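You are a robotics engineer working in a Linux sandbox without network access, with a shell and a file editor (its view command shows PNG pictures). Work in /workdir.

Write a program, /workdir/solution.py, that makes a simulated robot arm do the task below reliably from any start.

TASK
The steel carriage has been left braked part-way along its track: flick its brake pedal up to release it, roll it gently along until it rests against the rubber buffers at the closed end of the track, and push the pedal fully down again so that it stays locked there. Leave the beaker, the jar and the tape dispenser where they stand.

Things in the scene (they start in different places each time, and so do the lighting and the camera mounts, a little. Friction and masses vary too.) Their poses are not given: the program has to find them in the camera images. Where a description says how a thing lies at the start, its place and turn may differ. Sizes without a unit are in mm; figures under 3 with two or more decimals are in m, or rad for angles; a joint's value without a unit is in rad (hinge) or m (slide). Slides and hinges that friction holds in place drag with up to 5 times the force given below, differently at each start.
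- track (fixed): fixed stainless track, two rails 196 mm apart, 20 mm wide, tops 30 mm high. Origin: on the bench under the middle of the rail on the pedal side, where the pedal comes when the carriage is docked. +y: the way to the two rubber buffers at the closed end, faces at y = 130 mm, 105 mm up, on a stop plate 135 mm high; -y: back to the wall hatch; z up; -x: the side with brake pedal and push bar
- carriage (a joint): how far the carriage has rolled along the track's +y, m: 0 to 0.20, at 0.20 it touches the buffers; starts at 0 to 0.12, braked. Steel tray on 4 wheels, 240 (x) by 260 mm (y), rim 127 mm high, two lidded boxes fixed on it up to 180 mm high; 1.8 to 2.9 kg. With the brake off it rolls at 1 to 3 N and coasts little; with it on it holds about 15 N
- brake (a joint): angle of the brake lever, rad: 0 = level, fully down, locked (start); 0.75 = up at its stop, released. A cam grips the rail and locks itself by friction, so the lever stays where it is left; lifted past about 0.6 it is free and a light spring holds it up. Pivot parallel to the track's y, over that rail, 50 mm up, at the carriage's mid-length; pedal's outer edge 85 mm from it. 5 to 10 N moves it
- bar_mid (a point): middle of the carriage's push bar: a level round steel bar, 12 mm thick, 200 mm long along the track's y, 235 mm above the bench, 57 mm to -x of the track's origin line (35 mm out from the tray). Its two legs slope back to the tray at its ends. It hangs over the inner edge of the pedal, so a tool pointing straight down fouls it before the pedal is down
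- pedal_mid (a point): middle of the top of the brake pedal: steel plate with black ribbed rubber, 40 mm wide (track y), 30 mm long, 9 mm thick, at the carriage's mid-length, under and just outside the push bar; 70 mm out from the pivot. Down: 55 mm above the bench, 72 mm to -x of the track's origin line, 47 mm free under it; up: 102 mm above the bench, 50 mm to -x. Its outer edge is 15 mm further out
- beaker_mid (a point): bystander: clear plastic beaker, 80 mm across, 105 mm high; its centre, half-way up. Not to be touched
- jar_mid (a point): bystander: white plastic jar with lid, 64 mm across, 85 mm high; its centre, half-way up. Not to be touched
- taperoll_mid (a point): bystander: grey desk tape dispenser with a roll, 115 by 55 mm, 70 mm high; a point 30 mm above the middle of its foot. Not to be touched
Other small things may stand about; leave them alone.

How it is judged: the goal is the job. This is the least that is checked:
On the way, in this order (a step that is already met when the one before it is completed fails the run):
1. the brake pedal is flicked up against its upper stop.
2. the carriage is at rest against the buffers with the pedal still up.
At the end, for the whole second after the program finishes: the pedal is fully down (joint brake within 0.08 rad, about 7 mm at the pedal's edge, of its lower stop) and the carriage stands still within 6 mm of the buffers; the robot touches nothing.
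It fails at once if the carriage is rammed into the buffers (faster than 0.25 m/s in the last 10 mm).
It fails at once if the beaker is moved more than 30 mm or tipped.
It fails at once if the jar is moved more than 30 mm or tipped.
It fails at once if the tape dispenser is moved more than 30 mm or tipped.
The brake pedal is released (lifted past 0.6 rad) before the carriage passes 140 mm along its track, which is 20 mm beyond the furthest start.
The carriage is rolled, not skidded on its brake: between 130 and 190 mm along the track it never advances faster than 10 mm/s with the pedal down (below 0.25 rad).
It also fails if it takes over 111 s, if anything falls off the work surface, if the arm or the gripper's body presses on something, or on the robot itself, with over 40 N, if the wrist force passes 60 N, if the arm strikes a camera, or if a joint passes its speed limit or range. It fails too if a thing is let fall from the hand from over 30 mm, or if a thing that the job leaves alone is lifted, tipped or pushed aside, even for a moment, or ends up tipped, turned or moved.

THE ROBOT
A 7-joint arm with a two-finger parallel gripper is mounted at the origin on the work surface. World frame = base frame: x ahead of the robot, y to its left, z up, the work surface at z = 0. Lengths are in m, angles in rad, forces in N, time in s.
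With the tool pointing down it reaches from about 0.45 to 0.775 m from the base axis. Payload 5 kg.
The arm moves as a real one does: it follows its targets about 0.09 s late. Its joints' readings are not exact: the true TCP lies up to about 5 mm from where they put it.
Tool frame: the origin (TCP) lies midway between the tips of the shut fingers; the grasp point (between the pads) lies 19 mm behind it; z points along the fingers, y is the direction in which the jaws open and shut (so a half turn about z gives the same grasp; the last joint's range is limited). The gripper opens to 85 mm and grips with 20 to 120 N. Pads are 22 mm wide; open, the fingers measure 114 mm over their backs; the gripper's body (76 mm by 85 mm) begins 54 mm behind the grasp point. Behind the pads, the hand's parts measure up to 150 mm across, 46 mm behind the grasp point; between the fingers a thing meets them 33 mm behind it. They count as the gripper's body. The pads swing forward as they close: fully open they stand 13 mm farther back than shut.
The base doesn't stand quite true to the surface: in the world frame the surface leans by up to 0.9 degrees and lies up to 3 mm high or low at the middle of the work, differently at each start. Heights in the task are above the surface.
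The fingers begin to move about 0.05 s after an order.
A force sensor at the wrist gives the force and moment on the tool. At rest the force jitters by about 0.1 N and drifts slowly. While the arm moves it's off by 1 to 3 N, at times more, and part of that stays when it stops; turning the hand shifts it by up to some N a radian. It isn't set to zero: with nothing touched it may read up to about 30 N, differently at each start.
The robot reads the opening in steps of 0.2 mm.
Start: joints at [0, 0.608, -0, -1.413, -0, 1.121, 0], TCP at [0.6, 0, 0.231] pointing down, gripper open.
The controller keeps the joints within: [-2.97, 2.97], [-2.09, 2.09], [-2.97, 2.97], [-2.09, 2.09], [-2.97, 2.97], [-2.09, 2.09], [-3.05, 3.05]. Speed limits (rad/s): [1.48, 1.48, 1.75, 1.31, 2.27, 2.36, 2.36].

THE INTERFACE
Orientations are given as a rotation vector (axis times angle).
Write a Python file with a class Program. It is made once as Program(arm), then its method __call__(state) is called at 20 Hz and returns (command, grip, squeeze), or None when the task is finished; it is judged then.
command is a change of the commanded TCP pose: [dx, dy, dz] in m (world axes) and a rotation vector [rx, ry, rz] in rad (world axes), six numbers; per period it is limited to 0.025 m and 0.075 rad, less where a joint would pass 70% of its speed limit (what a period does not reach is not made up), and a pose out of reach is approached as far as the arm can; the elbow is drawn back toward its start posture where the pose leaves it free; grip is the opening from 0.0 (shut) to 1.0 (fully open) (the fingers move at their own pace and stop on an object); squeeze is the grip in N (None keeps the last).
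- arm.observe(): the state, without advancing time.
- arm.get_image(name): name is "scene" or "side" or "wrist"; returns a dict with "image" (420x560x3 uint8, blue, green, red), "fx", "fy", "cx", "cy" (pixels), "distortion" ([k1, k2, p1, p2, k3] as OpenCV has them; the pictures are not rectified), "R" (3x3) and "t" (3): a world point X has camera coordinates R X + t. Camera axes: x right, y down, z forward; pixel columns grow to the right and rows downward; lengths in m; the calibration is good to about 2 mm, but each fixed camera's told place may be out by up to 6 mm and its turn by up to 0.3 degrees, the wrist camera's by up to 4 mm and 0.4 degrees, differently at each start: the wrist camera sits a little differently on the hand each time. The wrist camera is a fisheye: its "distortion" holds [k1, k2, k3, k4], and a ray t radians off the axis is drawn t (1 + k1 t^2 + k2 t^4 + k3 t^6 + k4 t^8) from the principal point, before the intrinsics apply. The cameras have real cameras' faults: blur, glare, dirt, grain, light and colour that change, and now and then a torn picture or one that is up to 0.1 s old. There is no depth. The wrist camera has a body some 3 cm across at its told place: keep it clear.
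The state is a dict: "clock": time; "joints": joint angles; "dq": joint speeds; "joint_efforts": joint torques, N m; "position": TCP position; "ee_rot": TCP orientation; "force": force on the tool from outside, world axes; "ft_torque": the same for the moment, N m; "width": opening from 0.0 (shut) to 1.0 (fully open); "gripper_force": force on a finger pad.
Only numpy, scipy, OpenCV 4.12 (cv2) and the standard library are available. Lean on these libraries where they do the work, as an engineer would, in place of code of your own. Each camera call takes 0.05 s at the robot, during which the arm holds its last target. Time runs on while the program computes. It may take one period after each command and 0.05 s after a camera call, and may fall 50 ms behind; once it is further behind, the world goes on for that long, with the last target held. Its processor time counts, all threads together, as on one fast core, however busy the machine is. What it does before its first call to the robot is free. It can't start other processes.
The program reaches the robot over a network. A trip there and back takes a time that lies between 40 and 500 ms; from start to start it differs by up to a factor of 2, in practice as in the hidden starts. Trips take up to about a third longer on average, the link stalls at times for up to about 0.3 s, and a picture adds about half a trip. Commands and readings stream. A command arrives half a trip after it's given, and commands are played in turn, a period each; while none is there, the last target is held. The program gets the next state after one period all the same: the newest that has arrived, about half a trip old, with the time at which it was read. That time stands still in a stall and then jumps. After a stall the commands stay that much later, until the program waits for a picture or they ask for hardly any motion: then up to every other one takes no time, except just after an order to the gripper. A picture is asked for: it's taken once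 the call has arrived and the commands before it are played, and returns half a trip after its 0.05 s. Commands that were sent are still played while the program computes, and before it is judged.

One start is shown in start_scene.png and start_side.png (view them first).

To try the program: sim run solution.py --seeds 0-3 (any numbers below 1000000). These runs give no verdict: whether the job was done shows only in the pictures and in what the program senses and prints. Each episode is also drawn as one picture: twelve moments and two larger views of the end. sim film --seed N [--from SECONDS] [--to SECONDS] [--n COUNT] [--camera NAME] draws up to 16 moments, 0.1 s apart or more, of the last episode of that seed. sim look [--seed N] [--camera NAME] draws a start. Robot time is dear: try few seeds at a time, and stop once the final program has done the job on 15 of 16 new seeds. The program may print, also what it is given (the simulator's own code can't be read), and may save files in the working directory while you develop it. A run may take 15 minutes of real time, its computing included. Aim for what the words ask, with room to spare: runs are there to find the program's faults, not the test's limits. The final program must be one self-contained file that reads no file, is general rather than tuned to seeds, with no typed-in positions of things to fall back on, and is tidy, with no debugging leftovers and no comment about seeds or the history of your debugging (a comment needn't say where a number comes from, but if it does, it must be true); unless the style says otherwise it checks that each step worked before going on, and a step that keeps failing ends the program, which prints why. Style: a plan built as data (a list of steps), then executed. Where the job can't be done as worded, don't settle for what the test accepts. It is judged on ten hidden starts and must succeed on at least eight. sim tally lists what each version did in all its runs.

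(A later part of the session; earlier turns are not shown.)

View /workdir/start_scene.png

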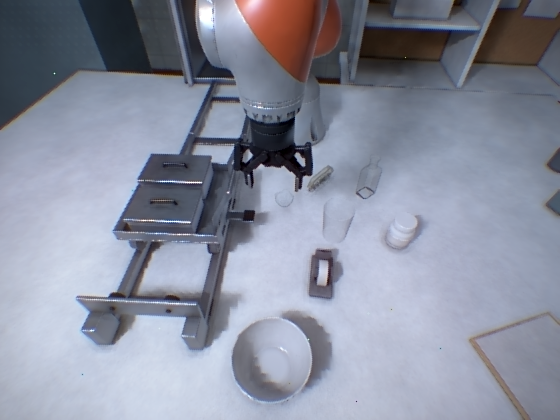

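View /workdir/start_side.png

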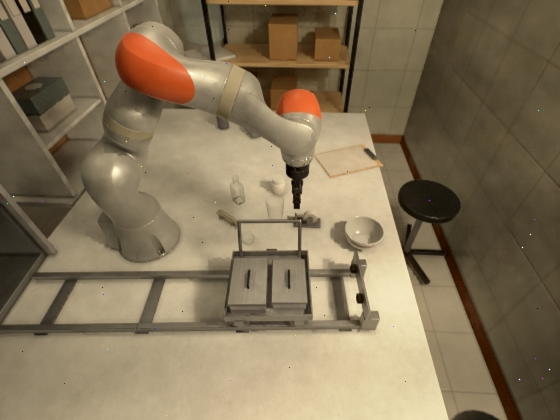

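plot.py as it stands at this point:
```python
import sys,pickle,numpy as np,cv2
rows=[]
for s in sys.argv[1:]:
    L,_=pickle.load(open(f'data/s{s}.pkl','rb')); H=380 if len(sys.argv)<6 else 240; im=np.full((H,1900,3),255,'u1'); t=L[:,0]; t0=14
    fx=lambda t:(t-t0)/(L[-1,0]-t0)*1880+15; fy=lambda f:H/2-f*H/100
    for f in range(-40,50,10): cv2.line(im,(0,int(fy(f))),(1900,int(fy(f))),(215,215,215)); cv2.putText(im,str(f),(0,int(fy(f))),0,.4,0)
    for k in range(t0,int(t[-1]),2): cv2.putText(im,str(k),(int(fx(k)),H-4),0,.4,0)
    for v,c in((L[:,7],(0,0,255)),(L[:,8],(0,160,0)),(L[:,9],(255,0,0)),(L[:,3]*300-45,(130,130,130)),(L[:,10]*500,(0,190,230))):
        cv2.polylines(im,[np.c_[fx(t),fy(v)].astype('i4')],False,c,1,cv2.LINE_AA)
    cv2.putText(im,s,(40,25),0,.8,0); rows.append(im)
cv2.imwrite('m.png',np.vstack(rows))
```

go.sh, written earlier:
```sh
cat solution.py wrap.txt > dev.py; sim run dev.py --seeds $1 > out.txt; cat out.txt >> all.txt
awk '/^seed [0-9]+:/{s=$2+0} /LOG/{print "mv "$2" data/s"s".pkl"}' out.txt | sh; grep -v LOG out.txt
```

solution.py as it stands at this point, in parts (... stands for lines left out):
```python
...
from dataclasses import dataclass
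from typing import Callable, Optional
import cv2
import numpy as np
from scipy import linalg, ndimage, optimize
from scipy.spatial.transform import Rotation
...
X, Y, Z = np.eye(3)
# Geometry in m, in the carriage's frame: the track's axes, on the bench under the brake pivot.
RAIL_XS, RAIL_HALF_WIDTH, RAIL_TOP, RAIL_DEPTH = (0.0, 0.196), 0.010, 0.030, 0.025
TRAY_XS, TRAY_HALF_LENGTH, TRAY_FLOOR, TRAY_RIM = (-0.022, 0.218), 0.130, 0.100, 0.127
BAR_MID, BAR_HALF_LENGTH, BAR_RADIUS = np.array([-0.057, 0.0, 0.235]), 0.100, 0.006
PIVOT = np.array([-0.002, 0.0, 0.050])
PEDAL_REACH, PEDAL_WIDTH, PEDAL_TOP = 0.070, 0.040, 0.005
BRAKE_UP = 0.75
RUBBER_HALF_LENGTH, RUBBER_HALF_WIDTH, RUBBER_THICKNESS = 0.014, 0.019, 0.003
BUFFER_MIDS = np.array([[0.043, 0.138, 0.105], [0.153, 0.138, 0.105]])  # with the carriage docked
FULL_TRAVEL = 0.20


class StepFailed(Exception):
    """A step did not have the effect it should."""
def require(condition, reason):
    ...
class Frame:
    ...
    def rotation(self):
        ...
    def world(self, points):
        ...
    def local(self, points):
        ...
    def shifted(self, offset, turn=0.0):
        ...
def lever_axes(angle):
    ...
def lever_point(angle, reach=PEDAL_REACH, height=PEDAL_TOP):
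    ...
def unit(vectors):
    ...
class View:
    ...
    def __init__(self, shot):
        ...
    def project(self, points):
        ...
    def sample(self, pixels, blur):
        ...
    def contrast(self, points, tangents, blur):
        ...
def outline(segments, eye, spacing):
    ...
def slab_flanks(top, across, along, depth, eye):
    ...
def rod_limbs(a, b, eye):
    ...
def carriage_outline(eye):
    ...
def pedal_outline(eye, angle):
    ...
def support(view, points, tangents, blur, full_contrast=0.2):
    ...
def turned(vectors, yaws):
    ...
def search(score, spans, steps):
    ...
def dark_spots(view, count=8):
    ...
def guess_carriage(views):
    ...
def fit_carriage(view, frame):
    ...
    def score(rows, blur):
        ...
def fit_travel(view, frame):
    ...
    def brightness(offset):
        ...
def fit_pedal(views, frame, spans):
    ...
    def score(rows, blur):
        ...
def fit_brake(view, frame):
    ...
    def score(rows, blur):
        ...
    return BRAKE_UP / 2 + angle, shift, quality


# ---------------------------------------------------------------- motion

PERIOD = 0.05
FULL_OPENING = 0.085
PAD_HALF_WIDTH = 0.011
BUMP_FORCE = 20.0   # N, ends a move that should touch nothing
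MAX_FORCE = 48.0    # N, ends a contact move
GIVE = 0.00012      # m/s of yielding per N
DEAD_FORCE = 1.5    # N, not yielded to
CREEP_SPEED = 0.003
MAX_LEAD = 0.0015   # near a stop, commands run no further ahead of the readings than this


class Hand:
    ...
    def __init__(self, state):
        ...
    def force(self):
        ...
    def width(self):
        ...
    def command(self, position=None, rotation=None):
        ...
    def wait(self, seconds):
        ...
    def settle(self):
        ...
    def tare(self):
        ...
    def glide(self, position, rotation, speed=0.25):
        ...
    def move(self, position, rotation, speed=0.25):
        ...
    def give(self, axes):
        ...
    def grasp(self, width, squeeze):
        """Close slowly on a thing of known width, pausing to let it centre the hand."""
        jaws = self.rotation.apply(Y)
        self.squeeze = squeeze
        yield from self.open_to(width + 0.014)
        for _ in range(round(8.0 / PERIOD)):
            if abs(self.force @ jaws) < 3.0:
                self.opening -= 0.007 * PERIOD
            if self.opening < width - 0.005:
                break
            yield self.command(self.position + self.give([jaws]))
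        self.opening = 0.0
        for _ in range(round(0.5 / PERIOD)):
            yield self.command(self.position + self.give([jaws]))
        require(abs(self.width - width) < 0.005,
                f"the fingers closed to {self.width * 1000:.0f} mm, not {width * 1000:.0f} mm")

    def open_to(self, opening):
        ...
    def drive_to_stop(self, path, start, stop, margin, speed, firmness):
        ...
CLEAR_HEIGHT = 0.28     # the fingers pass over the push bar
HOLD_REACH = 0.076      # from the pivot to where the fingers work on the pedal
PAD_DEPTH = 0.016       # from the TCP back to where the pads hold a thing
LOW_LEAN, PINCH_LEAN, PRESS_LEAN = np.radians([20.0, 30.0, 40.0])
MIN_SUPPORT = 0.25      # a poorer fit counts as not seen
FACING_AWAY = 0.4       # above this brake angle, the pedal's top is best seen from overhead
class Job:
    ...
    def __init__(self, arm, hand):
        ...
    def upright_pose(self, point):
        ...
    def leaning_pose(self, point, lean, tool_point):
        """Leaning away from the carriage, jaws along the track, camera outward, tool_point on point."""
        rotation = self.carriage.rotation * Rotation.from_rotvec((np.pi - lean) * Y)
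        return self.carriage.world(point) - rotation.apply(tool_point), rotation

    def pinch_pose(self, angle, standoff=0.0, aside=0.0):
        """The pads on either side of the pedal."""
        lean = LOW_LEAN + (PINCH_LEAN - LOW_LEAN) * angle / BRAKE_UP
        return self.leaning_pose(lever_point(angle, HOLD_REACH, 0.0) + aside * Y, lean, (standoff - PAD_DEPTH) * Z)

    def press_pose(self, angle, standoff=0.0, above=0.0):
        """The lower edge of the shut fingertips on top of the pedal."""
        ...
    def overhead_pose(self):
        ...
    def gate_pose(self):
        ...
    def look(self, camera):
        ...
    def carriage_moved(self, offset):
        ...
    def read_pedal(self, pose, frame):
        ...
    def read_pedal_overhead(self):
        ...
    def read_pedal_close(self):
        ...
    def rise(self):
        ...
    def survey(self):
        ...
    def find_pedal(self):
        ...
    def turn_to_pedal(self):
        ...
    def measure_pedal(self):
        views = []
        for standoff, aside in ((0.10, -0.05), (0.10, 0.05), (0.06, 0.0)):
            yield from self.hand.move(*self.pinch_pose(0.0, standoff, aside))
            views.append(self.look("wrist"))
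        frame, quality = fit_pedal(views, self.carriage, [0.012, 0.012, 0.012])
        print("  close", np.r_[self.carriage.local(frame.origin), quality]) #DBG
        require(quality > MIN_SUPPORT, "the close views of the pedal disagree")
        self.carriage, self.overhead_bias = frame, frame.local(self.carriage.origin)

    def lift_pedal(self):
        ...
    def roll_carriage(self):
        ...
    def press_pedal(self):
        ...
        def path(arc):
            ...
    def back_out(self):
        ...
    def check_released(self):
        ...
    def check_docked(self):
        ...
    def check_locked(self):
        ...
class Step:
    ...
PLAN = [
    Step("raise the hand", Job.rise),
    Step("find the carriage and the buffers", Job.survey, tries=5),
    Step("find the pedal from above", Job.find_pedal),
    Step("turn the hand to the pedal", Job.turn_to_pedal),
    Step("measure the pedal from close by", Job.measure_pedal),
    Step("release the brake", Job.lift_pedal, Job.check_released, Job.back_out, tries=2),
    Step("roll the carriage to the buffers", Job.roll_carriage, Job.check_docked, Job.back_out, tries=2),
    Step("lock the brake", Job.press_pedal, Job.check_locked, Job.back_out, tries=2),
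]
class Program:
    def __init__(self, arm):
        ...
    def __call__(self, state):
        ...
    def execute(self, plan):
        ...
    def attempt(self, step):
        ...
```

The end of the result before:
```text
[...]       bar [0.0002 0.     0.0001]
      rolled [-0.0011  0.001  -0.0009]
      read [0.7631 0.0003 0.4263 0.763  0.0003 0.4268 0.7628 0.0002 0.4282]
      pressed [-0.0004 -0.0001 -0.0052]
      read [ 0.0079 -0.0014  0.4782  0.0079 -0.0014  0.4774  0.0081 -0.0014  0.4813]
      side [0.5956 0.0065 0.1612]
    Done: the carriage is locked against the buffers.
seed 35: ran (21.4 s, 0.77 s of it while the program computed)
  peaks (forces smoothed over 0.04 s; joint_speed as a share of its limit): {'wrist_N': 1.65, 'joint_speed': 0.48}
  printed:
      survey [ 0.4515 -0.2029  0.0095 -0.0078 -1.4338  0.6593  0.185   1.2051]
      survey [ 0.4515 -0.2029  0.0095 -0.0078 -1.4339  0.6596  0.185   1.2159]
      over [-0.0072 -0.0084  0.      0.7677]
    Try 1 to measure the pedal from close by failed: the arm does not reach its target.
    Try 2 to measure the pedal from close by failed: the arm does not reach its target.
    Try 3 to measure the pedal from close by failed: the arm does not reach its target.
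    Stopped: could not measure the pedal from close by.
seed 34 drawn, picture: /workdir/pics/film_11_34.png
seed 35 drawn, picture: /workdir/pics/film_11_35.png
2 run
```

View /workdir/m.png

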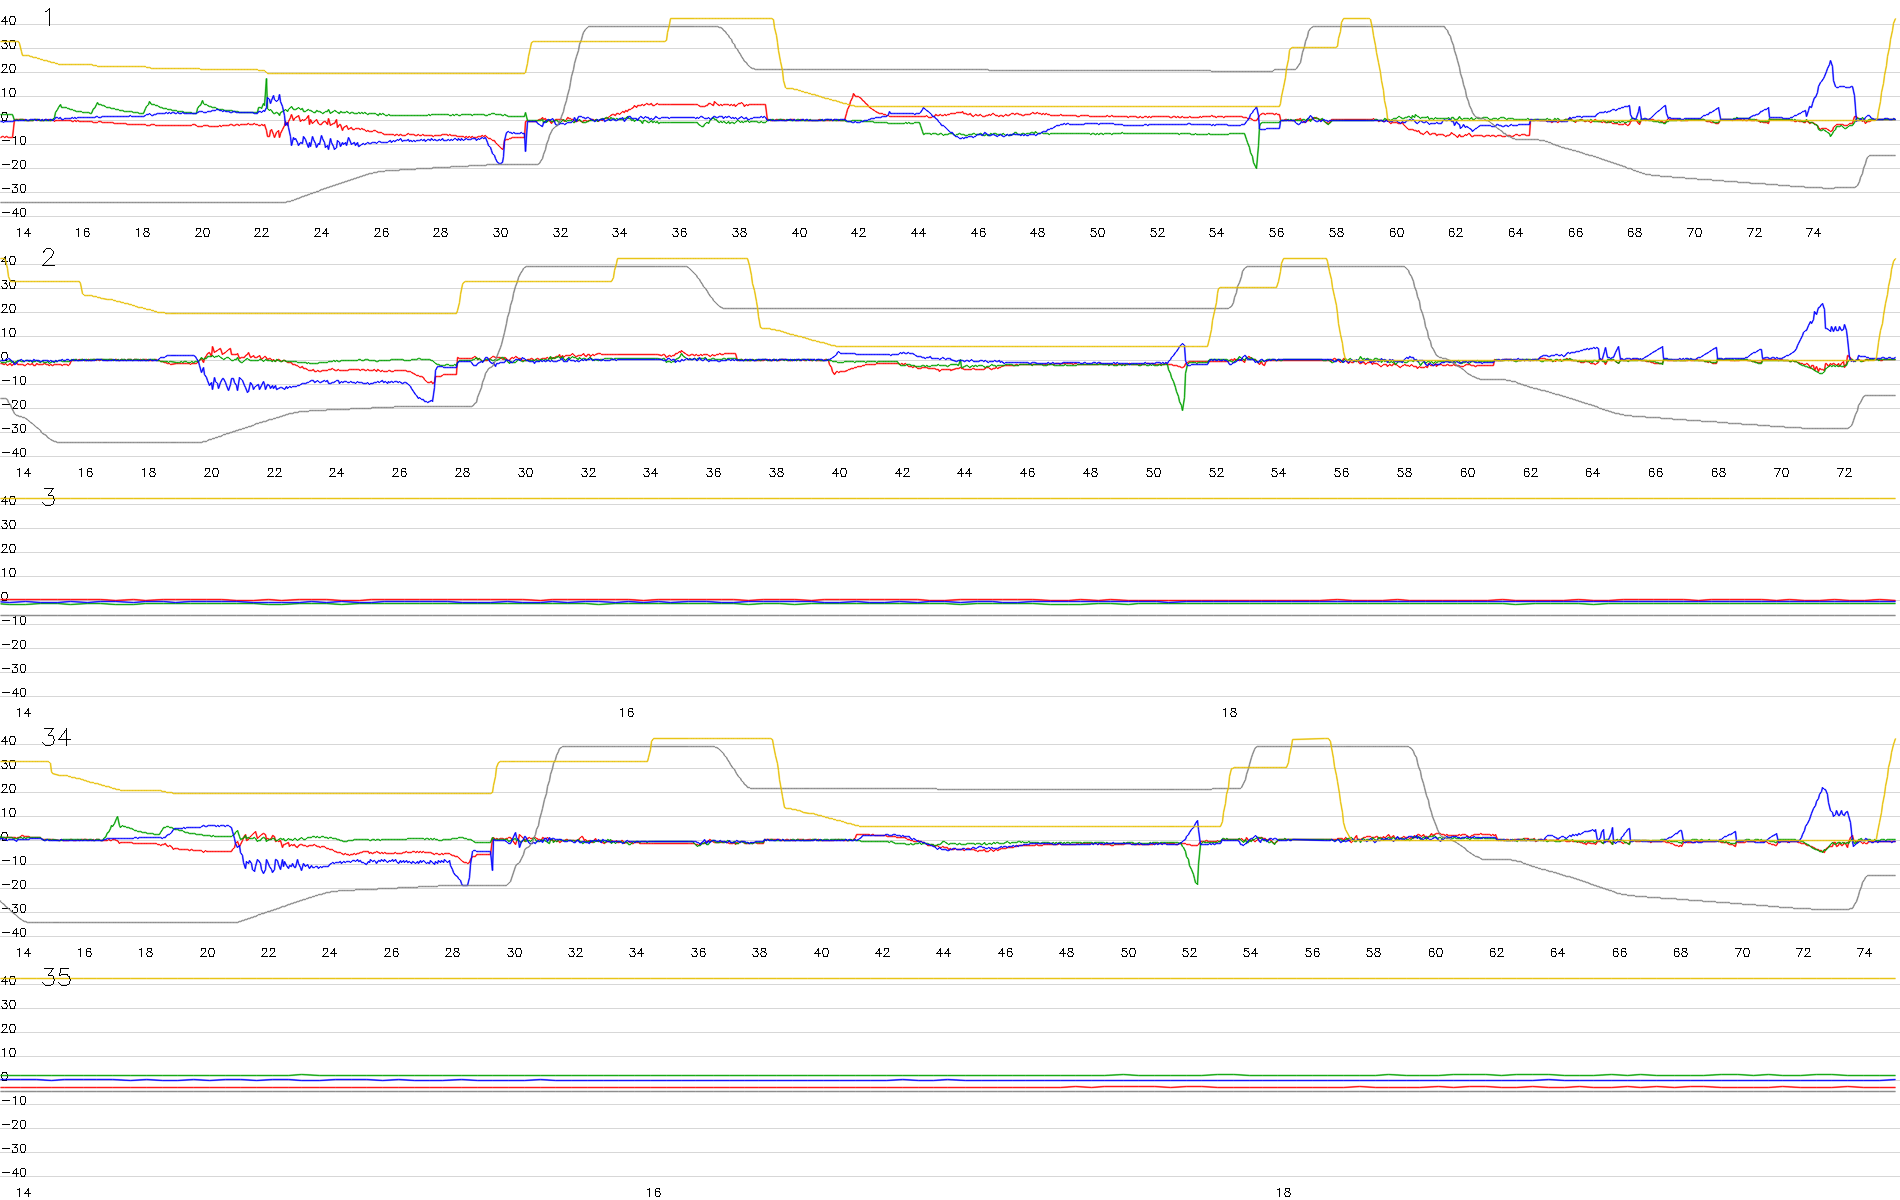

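```bash
cd /workdir; cat > t3.py <<'E'
import pickle, solution as S
from solution import *
np.set_printoptions(precision=4,suppress=True,linewidth=150)
for s in (3,35):
    L,I=pickle.load(open(f'data/s{s}.pkl','rb')); print(L[-1,15:], L[-1,1:4], I[-1][3])
D=[pickle.load(open(f'data/s{s}.pkl','rb'))[1] for s in (1,2,34)]
for n,im,st,c in D[0][4:14]:
    w=st['position']-Rotation.from_rotvec(st['ee_rot']).apply(.3*Z)-.36*Z; print(np.linalg.norm(w), np.sqrt(.42**2+.16+.336*np.cos(st['joints'][3])))
for hl,hw,th in((.014,.019,.003),(.014,.019,.001),(.014,.019,.005),(.0135,.0185,.002),(.014,.0185,.002),(.013,.018,.002),(.015,.02,.009),(.0145,.0195,.003)):
    S.RUBBER_HALF_LENGTH,S.RUBBER_HALF_WIDTH,S.RUBBER_THICKNESS=hl,hw,th; print(hl,hw,th)
    for I in D:
        f=Frame(*I[9][3]); a,qa=fit_pedal([View(I[4][1])],f,[.015,.015]); b,qb=fit_pedal([View(x[1]) for x in I[6:9]],f,[.009]*3)
        print('   ',np.r_[f.local(a.origin)[:2],qa,f.local(b.origin),qb])
J=[]
for I in D:
  row=[]
  for k in(4,6,8,9):
    v=View(I[k][1]); f=Frame(*I[9][3]); a=.75*(k==9); c=v.project(f.world(lever_point(a))).astype(int); i=v.shot['image'][c[1]-40:c[1]+40,c[0]-55:c[0]+55]
    i=cv2.resize((255*(i/np.percentile(i,99.5)).clip(0,1)**.7).astype('u1'),None,fx=4,fy=4,interpolation=cv2.INTER_CUBIC)
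    S.RUBBER_HALF_LENGTH,S.RUBBER_HALF_WIDTH,S.RUBBER_THICKNESS=.014,.019,.003
    for p in v.project(f.world(pedal_outline(f.local(v.eye),a)[0])): cv2.circle(i,tuple(((p-c+[55.5,40.5])*4).astype(int).tolist()),1,(0,0,255),-1)
    row.append(i)
  J.append(np.hstack(row))
cv2.imwrite('m2.png',np.vstack(J))
E
python3 t3.py
```

View /workdir/m2.png

```text
[-0.0872  0.4449 -0.0926 -2.0932 -0.552   0.5998 -1.3321] [-0.1065 -0.0491  0.129 ] (array([ 0.4655, -0.273 ,  0.    ]), np.float64(-1.5201472073936995))
[ 0.0414  0.4313 -0.0383 -2.0932 -0.5444  0.6739 -1.2574] [-0.1023 -0.0156  0.1337] (array([ 0.4515, -0.2029,  0.    ]), np.float64(-1.4338184669028087))
0.5222144027452059 0.5219619217692055
0.522214618958925 0.5219621345349642
0.43572096043362946 0.4356832742176285
0.5344174651438371 0.5343867463064995
0.48436844684437474 0.4843841068028118
0.5064527689633583 0.5061955694312071
0.5064492504022003 0.5061920443347147
0.5064525570554771 0.5061953563727991
0.6492549241871808 0.6490565692342696
0.6492546377862701 0.6490562819585428
0.014 0.019 0.003
    [-0.0088  0.0028  0.87    0.0001  0.     -0.0001  0.5848]
    [-0.005  -0.0026  0.7862  0.      0.     -0.      0.5363]
    [-0.0061  0.0004  0.7804  0.      0.     -0.      0.5472]
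0.014 0.019 0.001
    [-0.0089  0.0028  0.8716 -0.0021  0.      0.0007  0.7068]
    [-0.0051 -0.0026  0.7928 -0.0016 -0.0001 -0.      0.6381]
    [-0.0062  0.0005  0.7829 -0.0014 -0.      0.0001  0.6483]
0.014 0.019 0.005
    [-0.0088  0.0026  0.8676  0.0006 -0.      0.0021  0.4848]
    [-0.0049 -0.0026  0.7776  0.0011 -0.      0.0011  0.497 ]
    [-0.0059  0.0003  0.776   0.0008  0.      0.0019  0.461 ]
0.0135 0.0185 0.002
    [-0.0088  0.0028  0.8671 -0.0026  0.      0.0018  0.6933]
    [-0.005  -0.0027  0.8    -0.0024 -0.0003  0.0013  0.621 ]
    [-0.0061  0.0005  0.7789 -0.0019 -0.0001  0.0011  0.6666]
0.014 0.0185 0.002
    [-0.0089  0.0028  0.8617 -0.002   0.0001  0.0014  0.6411]
    [-0.005  -0.0027  0.781  -0.0017 -0.0003  0.001   0.568 ]
    [-0.0062  0.0005  0.7877 -0.0012 -0.      0.0005  0.6281]
0.013 0.018 0.002
    [-0.0089  0.0027  0.8151 -0.0041 -0.0003  0.0031  0.672 ]
    [-0.005  -0.0027  0.7605 -0.0039 -0.0006  0.0027  0.6015]
    [-0.0062  0.0005  0.7198 -0.003  -0.0003  0.0018  0.6582]
0.015 0.02 0.009
    [-0.009   0.0025  0.708  -0.0019  0.0002 -0.001   0.4333]
    [-0.0056 -0.0026  0.5985  0.0082 -0.0006 -0.0018  0.3725]
    [-0.0059  0.0004  0.5299  0.006  -0.0017  0.001   0.342 ]
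0.0145 0.0195 0.003
    [-0.0089  0.0027  0.8388  0.0014 -0.     -0.0009  0.4983]
    [-0.0051 -0.0026  0.7318  0.0011  0.0001 -0.0004  0.4902]
    [-0.006   0.0004  0.7169  0.0013 -0.0004 -0.0007  0.4105]
```

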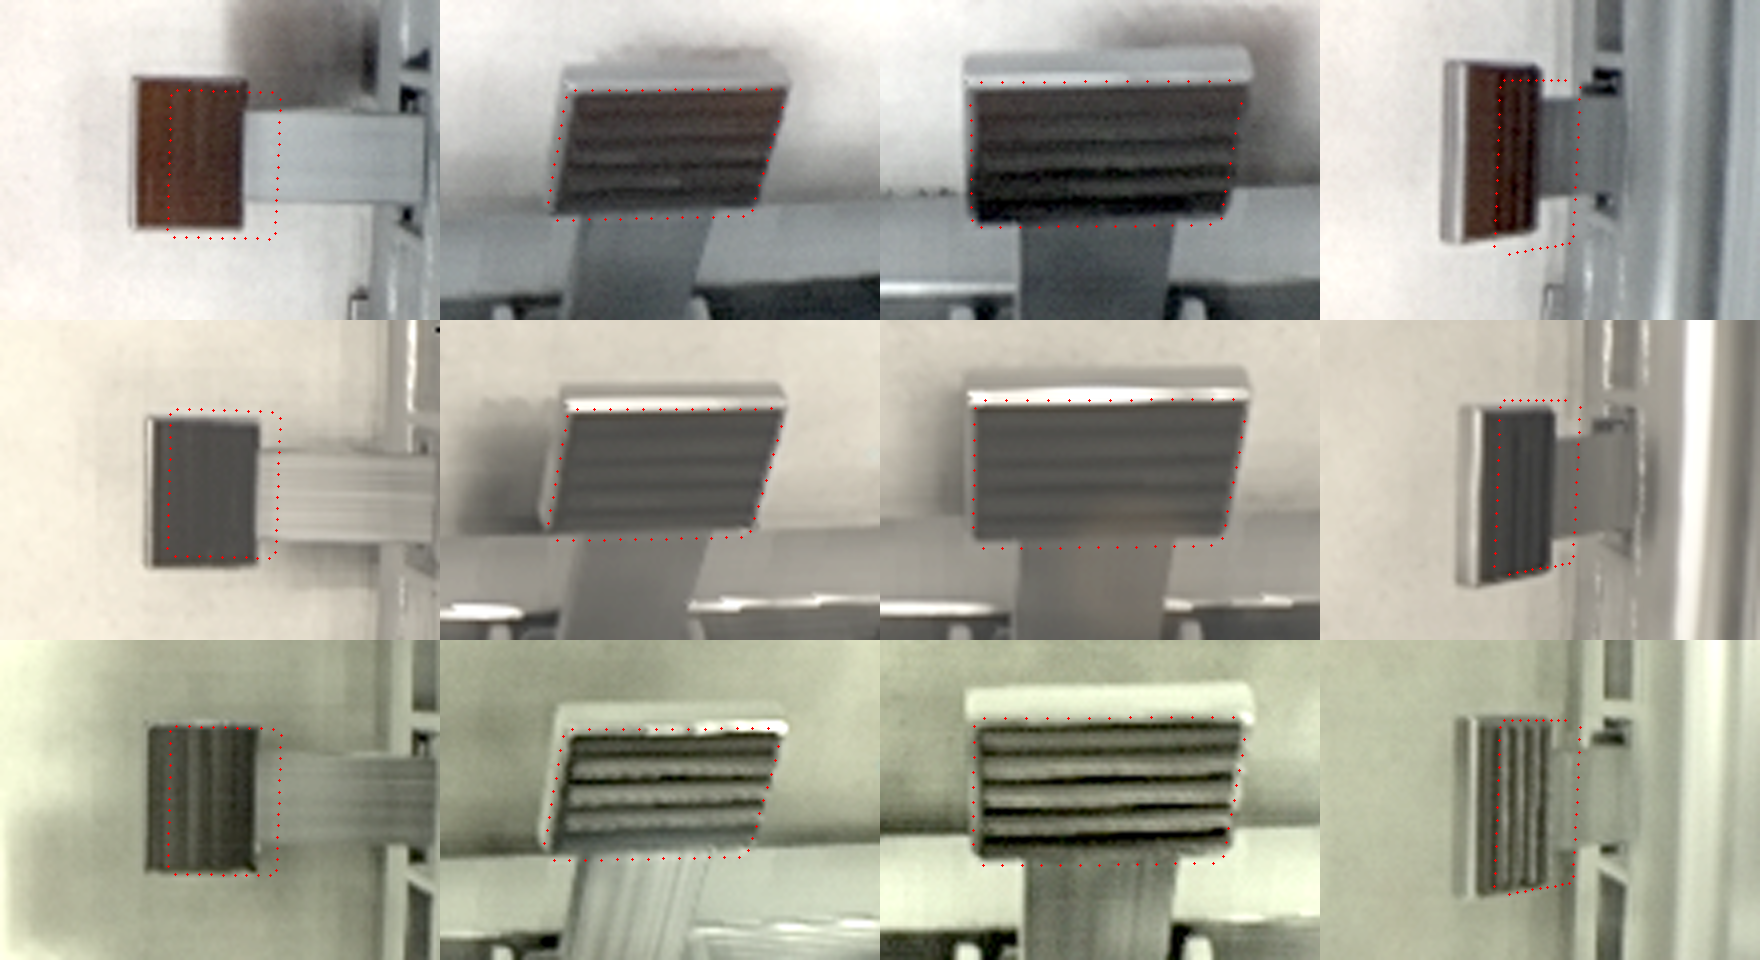

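```bash
cd /workdir; python3 - <<'E'
s=open('solution.py').read()
def rep(a,b):
    global s
    assert s.count(a)==1,a
    s=s.replace(a,b)
rep("0.014, 0.019, 0.003","0.0137, 0.0188, 0.001")
rep('''        """Leaning away from the carriage, jaws along the track, camera outward, tool_point on point."""
        rotation = self.carriage.rotation * Rotation.from_rotvec((np.pi - lean) * Y)
        return self.carriage.world(point) - rotation.apply(tool_point), rotation
''','''        """Leaning away from the carriage, jaws along the track, camera outward, tool_point on point.

        Near the base the hand also tips along the track, to keep the elbow off its limit.
        """
        target = self.carriage.world(point)
        rotation = self.carriage.rotation * Rotation.from_rotvec((np.pi - lean) * Y)
        reach = target - rotation.apply(tool_point + WRIST_TO_TCP * Z) - SHOULDER
        shortfall = max(0.0, MIN_WRIST_REACH - np.linalg.norm(reach))
        rotation = rotation * Rotation.from_rotvec(np.copysign(shortfall / WRIST_TO_TCP, reach @ rotation.apply(Y)) * X)
        return target - rotation.apply(tool_point), rotation
''')
rep('''PAD_HALF_WIDTH = 0.011
''','''PAD_HALF_WIDTH = 0.011
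SHOULDER, WRIST_TO_TCP, MIN_WRIST_REACH = 0.36 * Z, 0.30, 0.425
''')
rep("((0.10, -0.05), (0.10, 0.05), (0.06, 0.0))","((0.10, 0.06), (0.10, -0.04), (0.06, 0.0))")
rep("[0.012, 0.012, 0.012]","[0.015, 0.012, 0.012]")
rep("abs(self.force @ jaws) < 3.0","abs(self.force @ jaws) < 6.0")
open('solution.py','w').write(s)
E
sh go.sh 3-3; sh go.sh 35-35; sh go.sh 29-29; sh go.sh 25-25; python3 plot.py 3 35 29 25
```

View /workdir/m.png

```text
seed 3: ran (80.94 s, 1.48 s of it while the program computed)
  peaks (forces smoothed over 0.04 s; joint_speed as a share of its limit): {'wrist_N': 25.44, 'joint_speed': 0.48}
  printed:
      survey [ 0.4655 -0.273   0.0146 -0.0001 -1.5202  0.7551  0.1915  1.3099]
      survey [ 0.4655 -0.273   0.0146 -0.0002 -1.5201  0.7519  0.1915  1.3482]
      over [ 0.0003 -0.0041  0.      0.864 ]
      close [ 0.0023 -0.0028 -0.0054  0.6981]
      centred [-0.0725  0.0011  0.035 ]
      lifted [0.0004 0.001  0.0001]
      read [ 0.7441 -0.0002  0.8506  0.7455 -0.0002  0.8526  0.7456 -0.0002  0.8518]
      bar [ 0.0028 -0.      0.0001]
      rolled [ 0.0002 -0.0028  0.0023]
      read [ 0.7399 -0.0002  0.8672  0.7399 -0.0002  0.8663  0.7399 -0.0002  0.8672]
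      pressed [-0.0003 -0.0001 -0.0062]
      read [-0.01    0.0002  0.6717 -0.0099  0.0002  0.6727 -0.0101  0.0003  0.6704]
      side [0.6185 0.0105 1.3659]
    Done: the carriage is locked against the buffers.
seed 3 drawn, picture: /workdir/pics/film_12_3.png
1 run
seed 35: ran (73.72 s, 1.32 s of it while the program computed)
  peaks (forces smoothed over 0.04 s; joint_speed as a share of its limit): {'wrist_N': 25.87, 'joint_speed': 0.48}
  printed:
      survey [ 0.4515 -0.2029  0.0095 -0.0078 -1.4338  0.6593  0.185   1.2051]
      survey [ 0.4515 -0.2029  0.0095 -0.0078 -1.4339  0.6596  0.185   1.2159]
      over [-0.0073 -0.0083  0.      0.7774]
      close [ 0.0065  0.0006 -0.0044  0.6006]
      centred [-0.0725 -0.0001  0.035 ]
      lifted [ 0.0007  0.     -0.0007]
      read [ 0.7558 -0.0003  0.7722  0.756  -0.0003  0.7705  0.7557 -0.0003  0.7794]
      bar [0.001  0.     0.0001]
      rolled [ 0.002   0.0032 -0.0008]
      read [0.7486 0.0004 0.8109 0.7484 0.0003 0.8119 0.749  0.0003 0.8123]
      pressed [-0.0001 -0.0001 -0.0018]
      read [-0.0099  0.      0.6354 -0.0093  0.      0.6391 -0.0094  0.      0.6439]
      side [0.571  0.0005 0.9042]
    Done: the carriage is locked against the buffers.
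seed 35 drawn, picture: /workdir/pics/film_13_35.png
1 run
seed 29: ran (12.48 s, 3.01 s of it while the program computed)
  peaks (forces smoothed over 0.04 s; joint_speed as a share of its limit): {'wrist_N': 1.52, 'joint_speed': 0.19}
  printed:
      survey [ 0.414  -0.1648  0.0085  0.0009 -1.543   0.4797  0.2215  0.1186]
    Try 1 to find the carriage and the buffers failed: the buffers are not seen.
      survey [ 0.414  -0.1648  0.0082  0.001  -1.5429  0.4802  0.2225  0.1152]
    Try 2 to find the carriage and the buffers failed: the buffers are not seen.
      survey [ 0.414  -0.1648  0.0085  0.0009 -1.543   0.4792  0.222   0.1201]
    Try 3 to find the carriage and the buffers failed: the buffers are not seen.
      survey [ 0.414  -0.1648  0.0085  0.0009 -1.5429  0.4724  0.222   0.1085]
    Try 4 to find the carriage and the buffers failed: the buffers are not seen.
      survey [ 0.414  -0.1648  0.0085  0.0009 -1.5429  0.4698  0.222   0.1073]
    Try 5 to find the carriage and the buffers failed: the buffers are not seen.
    Stopped: could not find the carriage and the buffers.
seed 29 drawn, picture: /workdir/pics/film_14_29.png
1 run
seed 25: ran (81.09 s, 1.35 s of it while the program computed)
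  peaks (forces smoothed over 0.04 s; joint_speed as a share of its limit): {'wrist_N': 24.85, 'joint_speed': 0.46}
  printed:
      survey [ 0.445  -0.273  -0.0084  0.001  -1.5821  0.6423  0.205   1.6785]
      survey [ 0.445  -0.273  -0.0086  0.0009 -1.582   0.6439  0.205   1.7193]
      over [-0.0065 -0.0004  0.      0.728 ]
      close [ 0.0067 -0.0034  0.0003  0.6377]
      centred [-0.0725  0.0035  0.035 ]
      lifted [0.0002 0.0047 0.0004]
      read [0.7516 0.0009 0.7016 0.7517 0.0009 0.7091 0.7521 0.0009 0.7096]
      bar [ 0.0014 -0.      0.0001]
      rolled [-0.0001 -0.0043 -0.0029]
      read [ 0.7461 -0.0001  0.647   0.7461 -0.0001  0.6497  0.7461 -0.0001  0.6477]
      pressed [-0.0003 -0.0001 -0.0042]
      read [ 0.0046 -0.0008  0.57    0.005  -0.0009  0.5784  0.005  -0.0009  0.5779]
      side [0.5983 0.009  1.2527]
    Done: the carriage is locked against the buffers.
seed 25 drawn, picture: /workdir/pics/film_15_25.png
1 run
Traceback (most recent call last):
  File "/workdir/plot.py", line 4, in <module>
    L,_=pickle.load(open(f'data/s{s}.pkl','rb')); H=380 if len(sys.argv)<6 else 240; im=np.full((H,1900,3),255,'u1'); t=L[:,0]; t0=14
                                                                                                                        ~^^^^^
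IndexError: too many indices for array: array is 1-dimensional, but 2 were indexed
```

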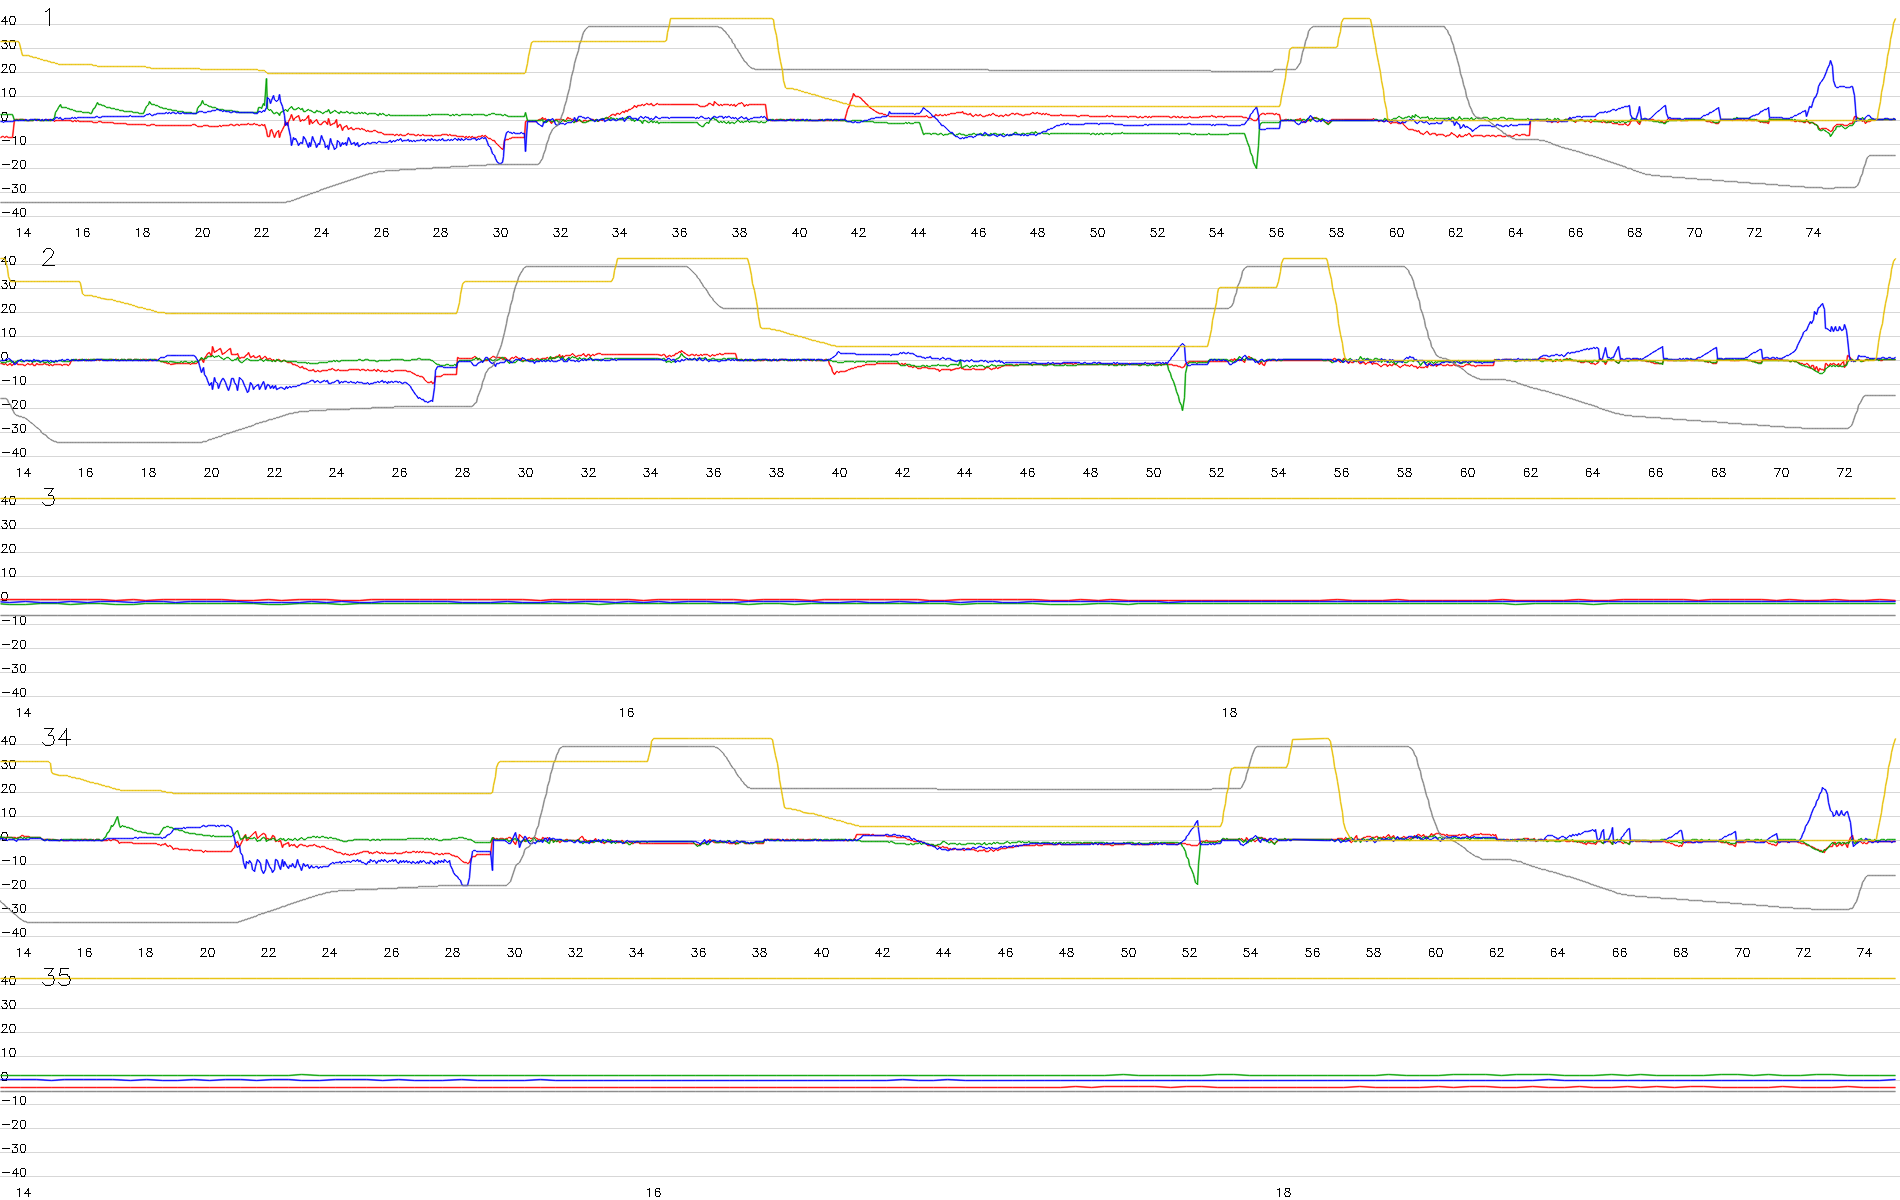

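```bash
cd /workdir; cat > t4.py <<'E'
import pickle
from solution import *
I=pickle.load(open('data/s29.pkl','rb'))[1]; I3=pickle.load(open('data/s3.pkl','rb'))[1]
f=lambda x:cv2.resize(x[1]['image'],None,fx=1.7,fy=1.7,interpolation=cv2.INTER_CUBIC)
cv2.imwrite('m2.png',np.vstack([np.hstack([f(I[0]),f(I[1])]),np.hstack([f(I3[4]),f(I3[-1])])]))
E
python3 t4.py
```

View /workdir/m2.png

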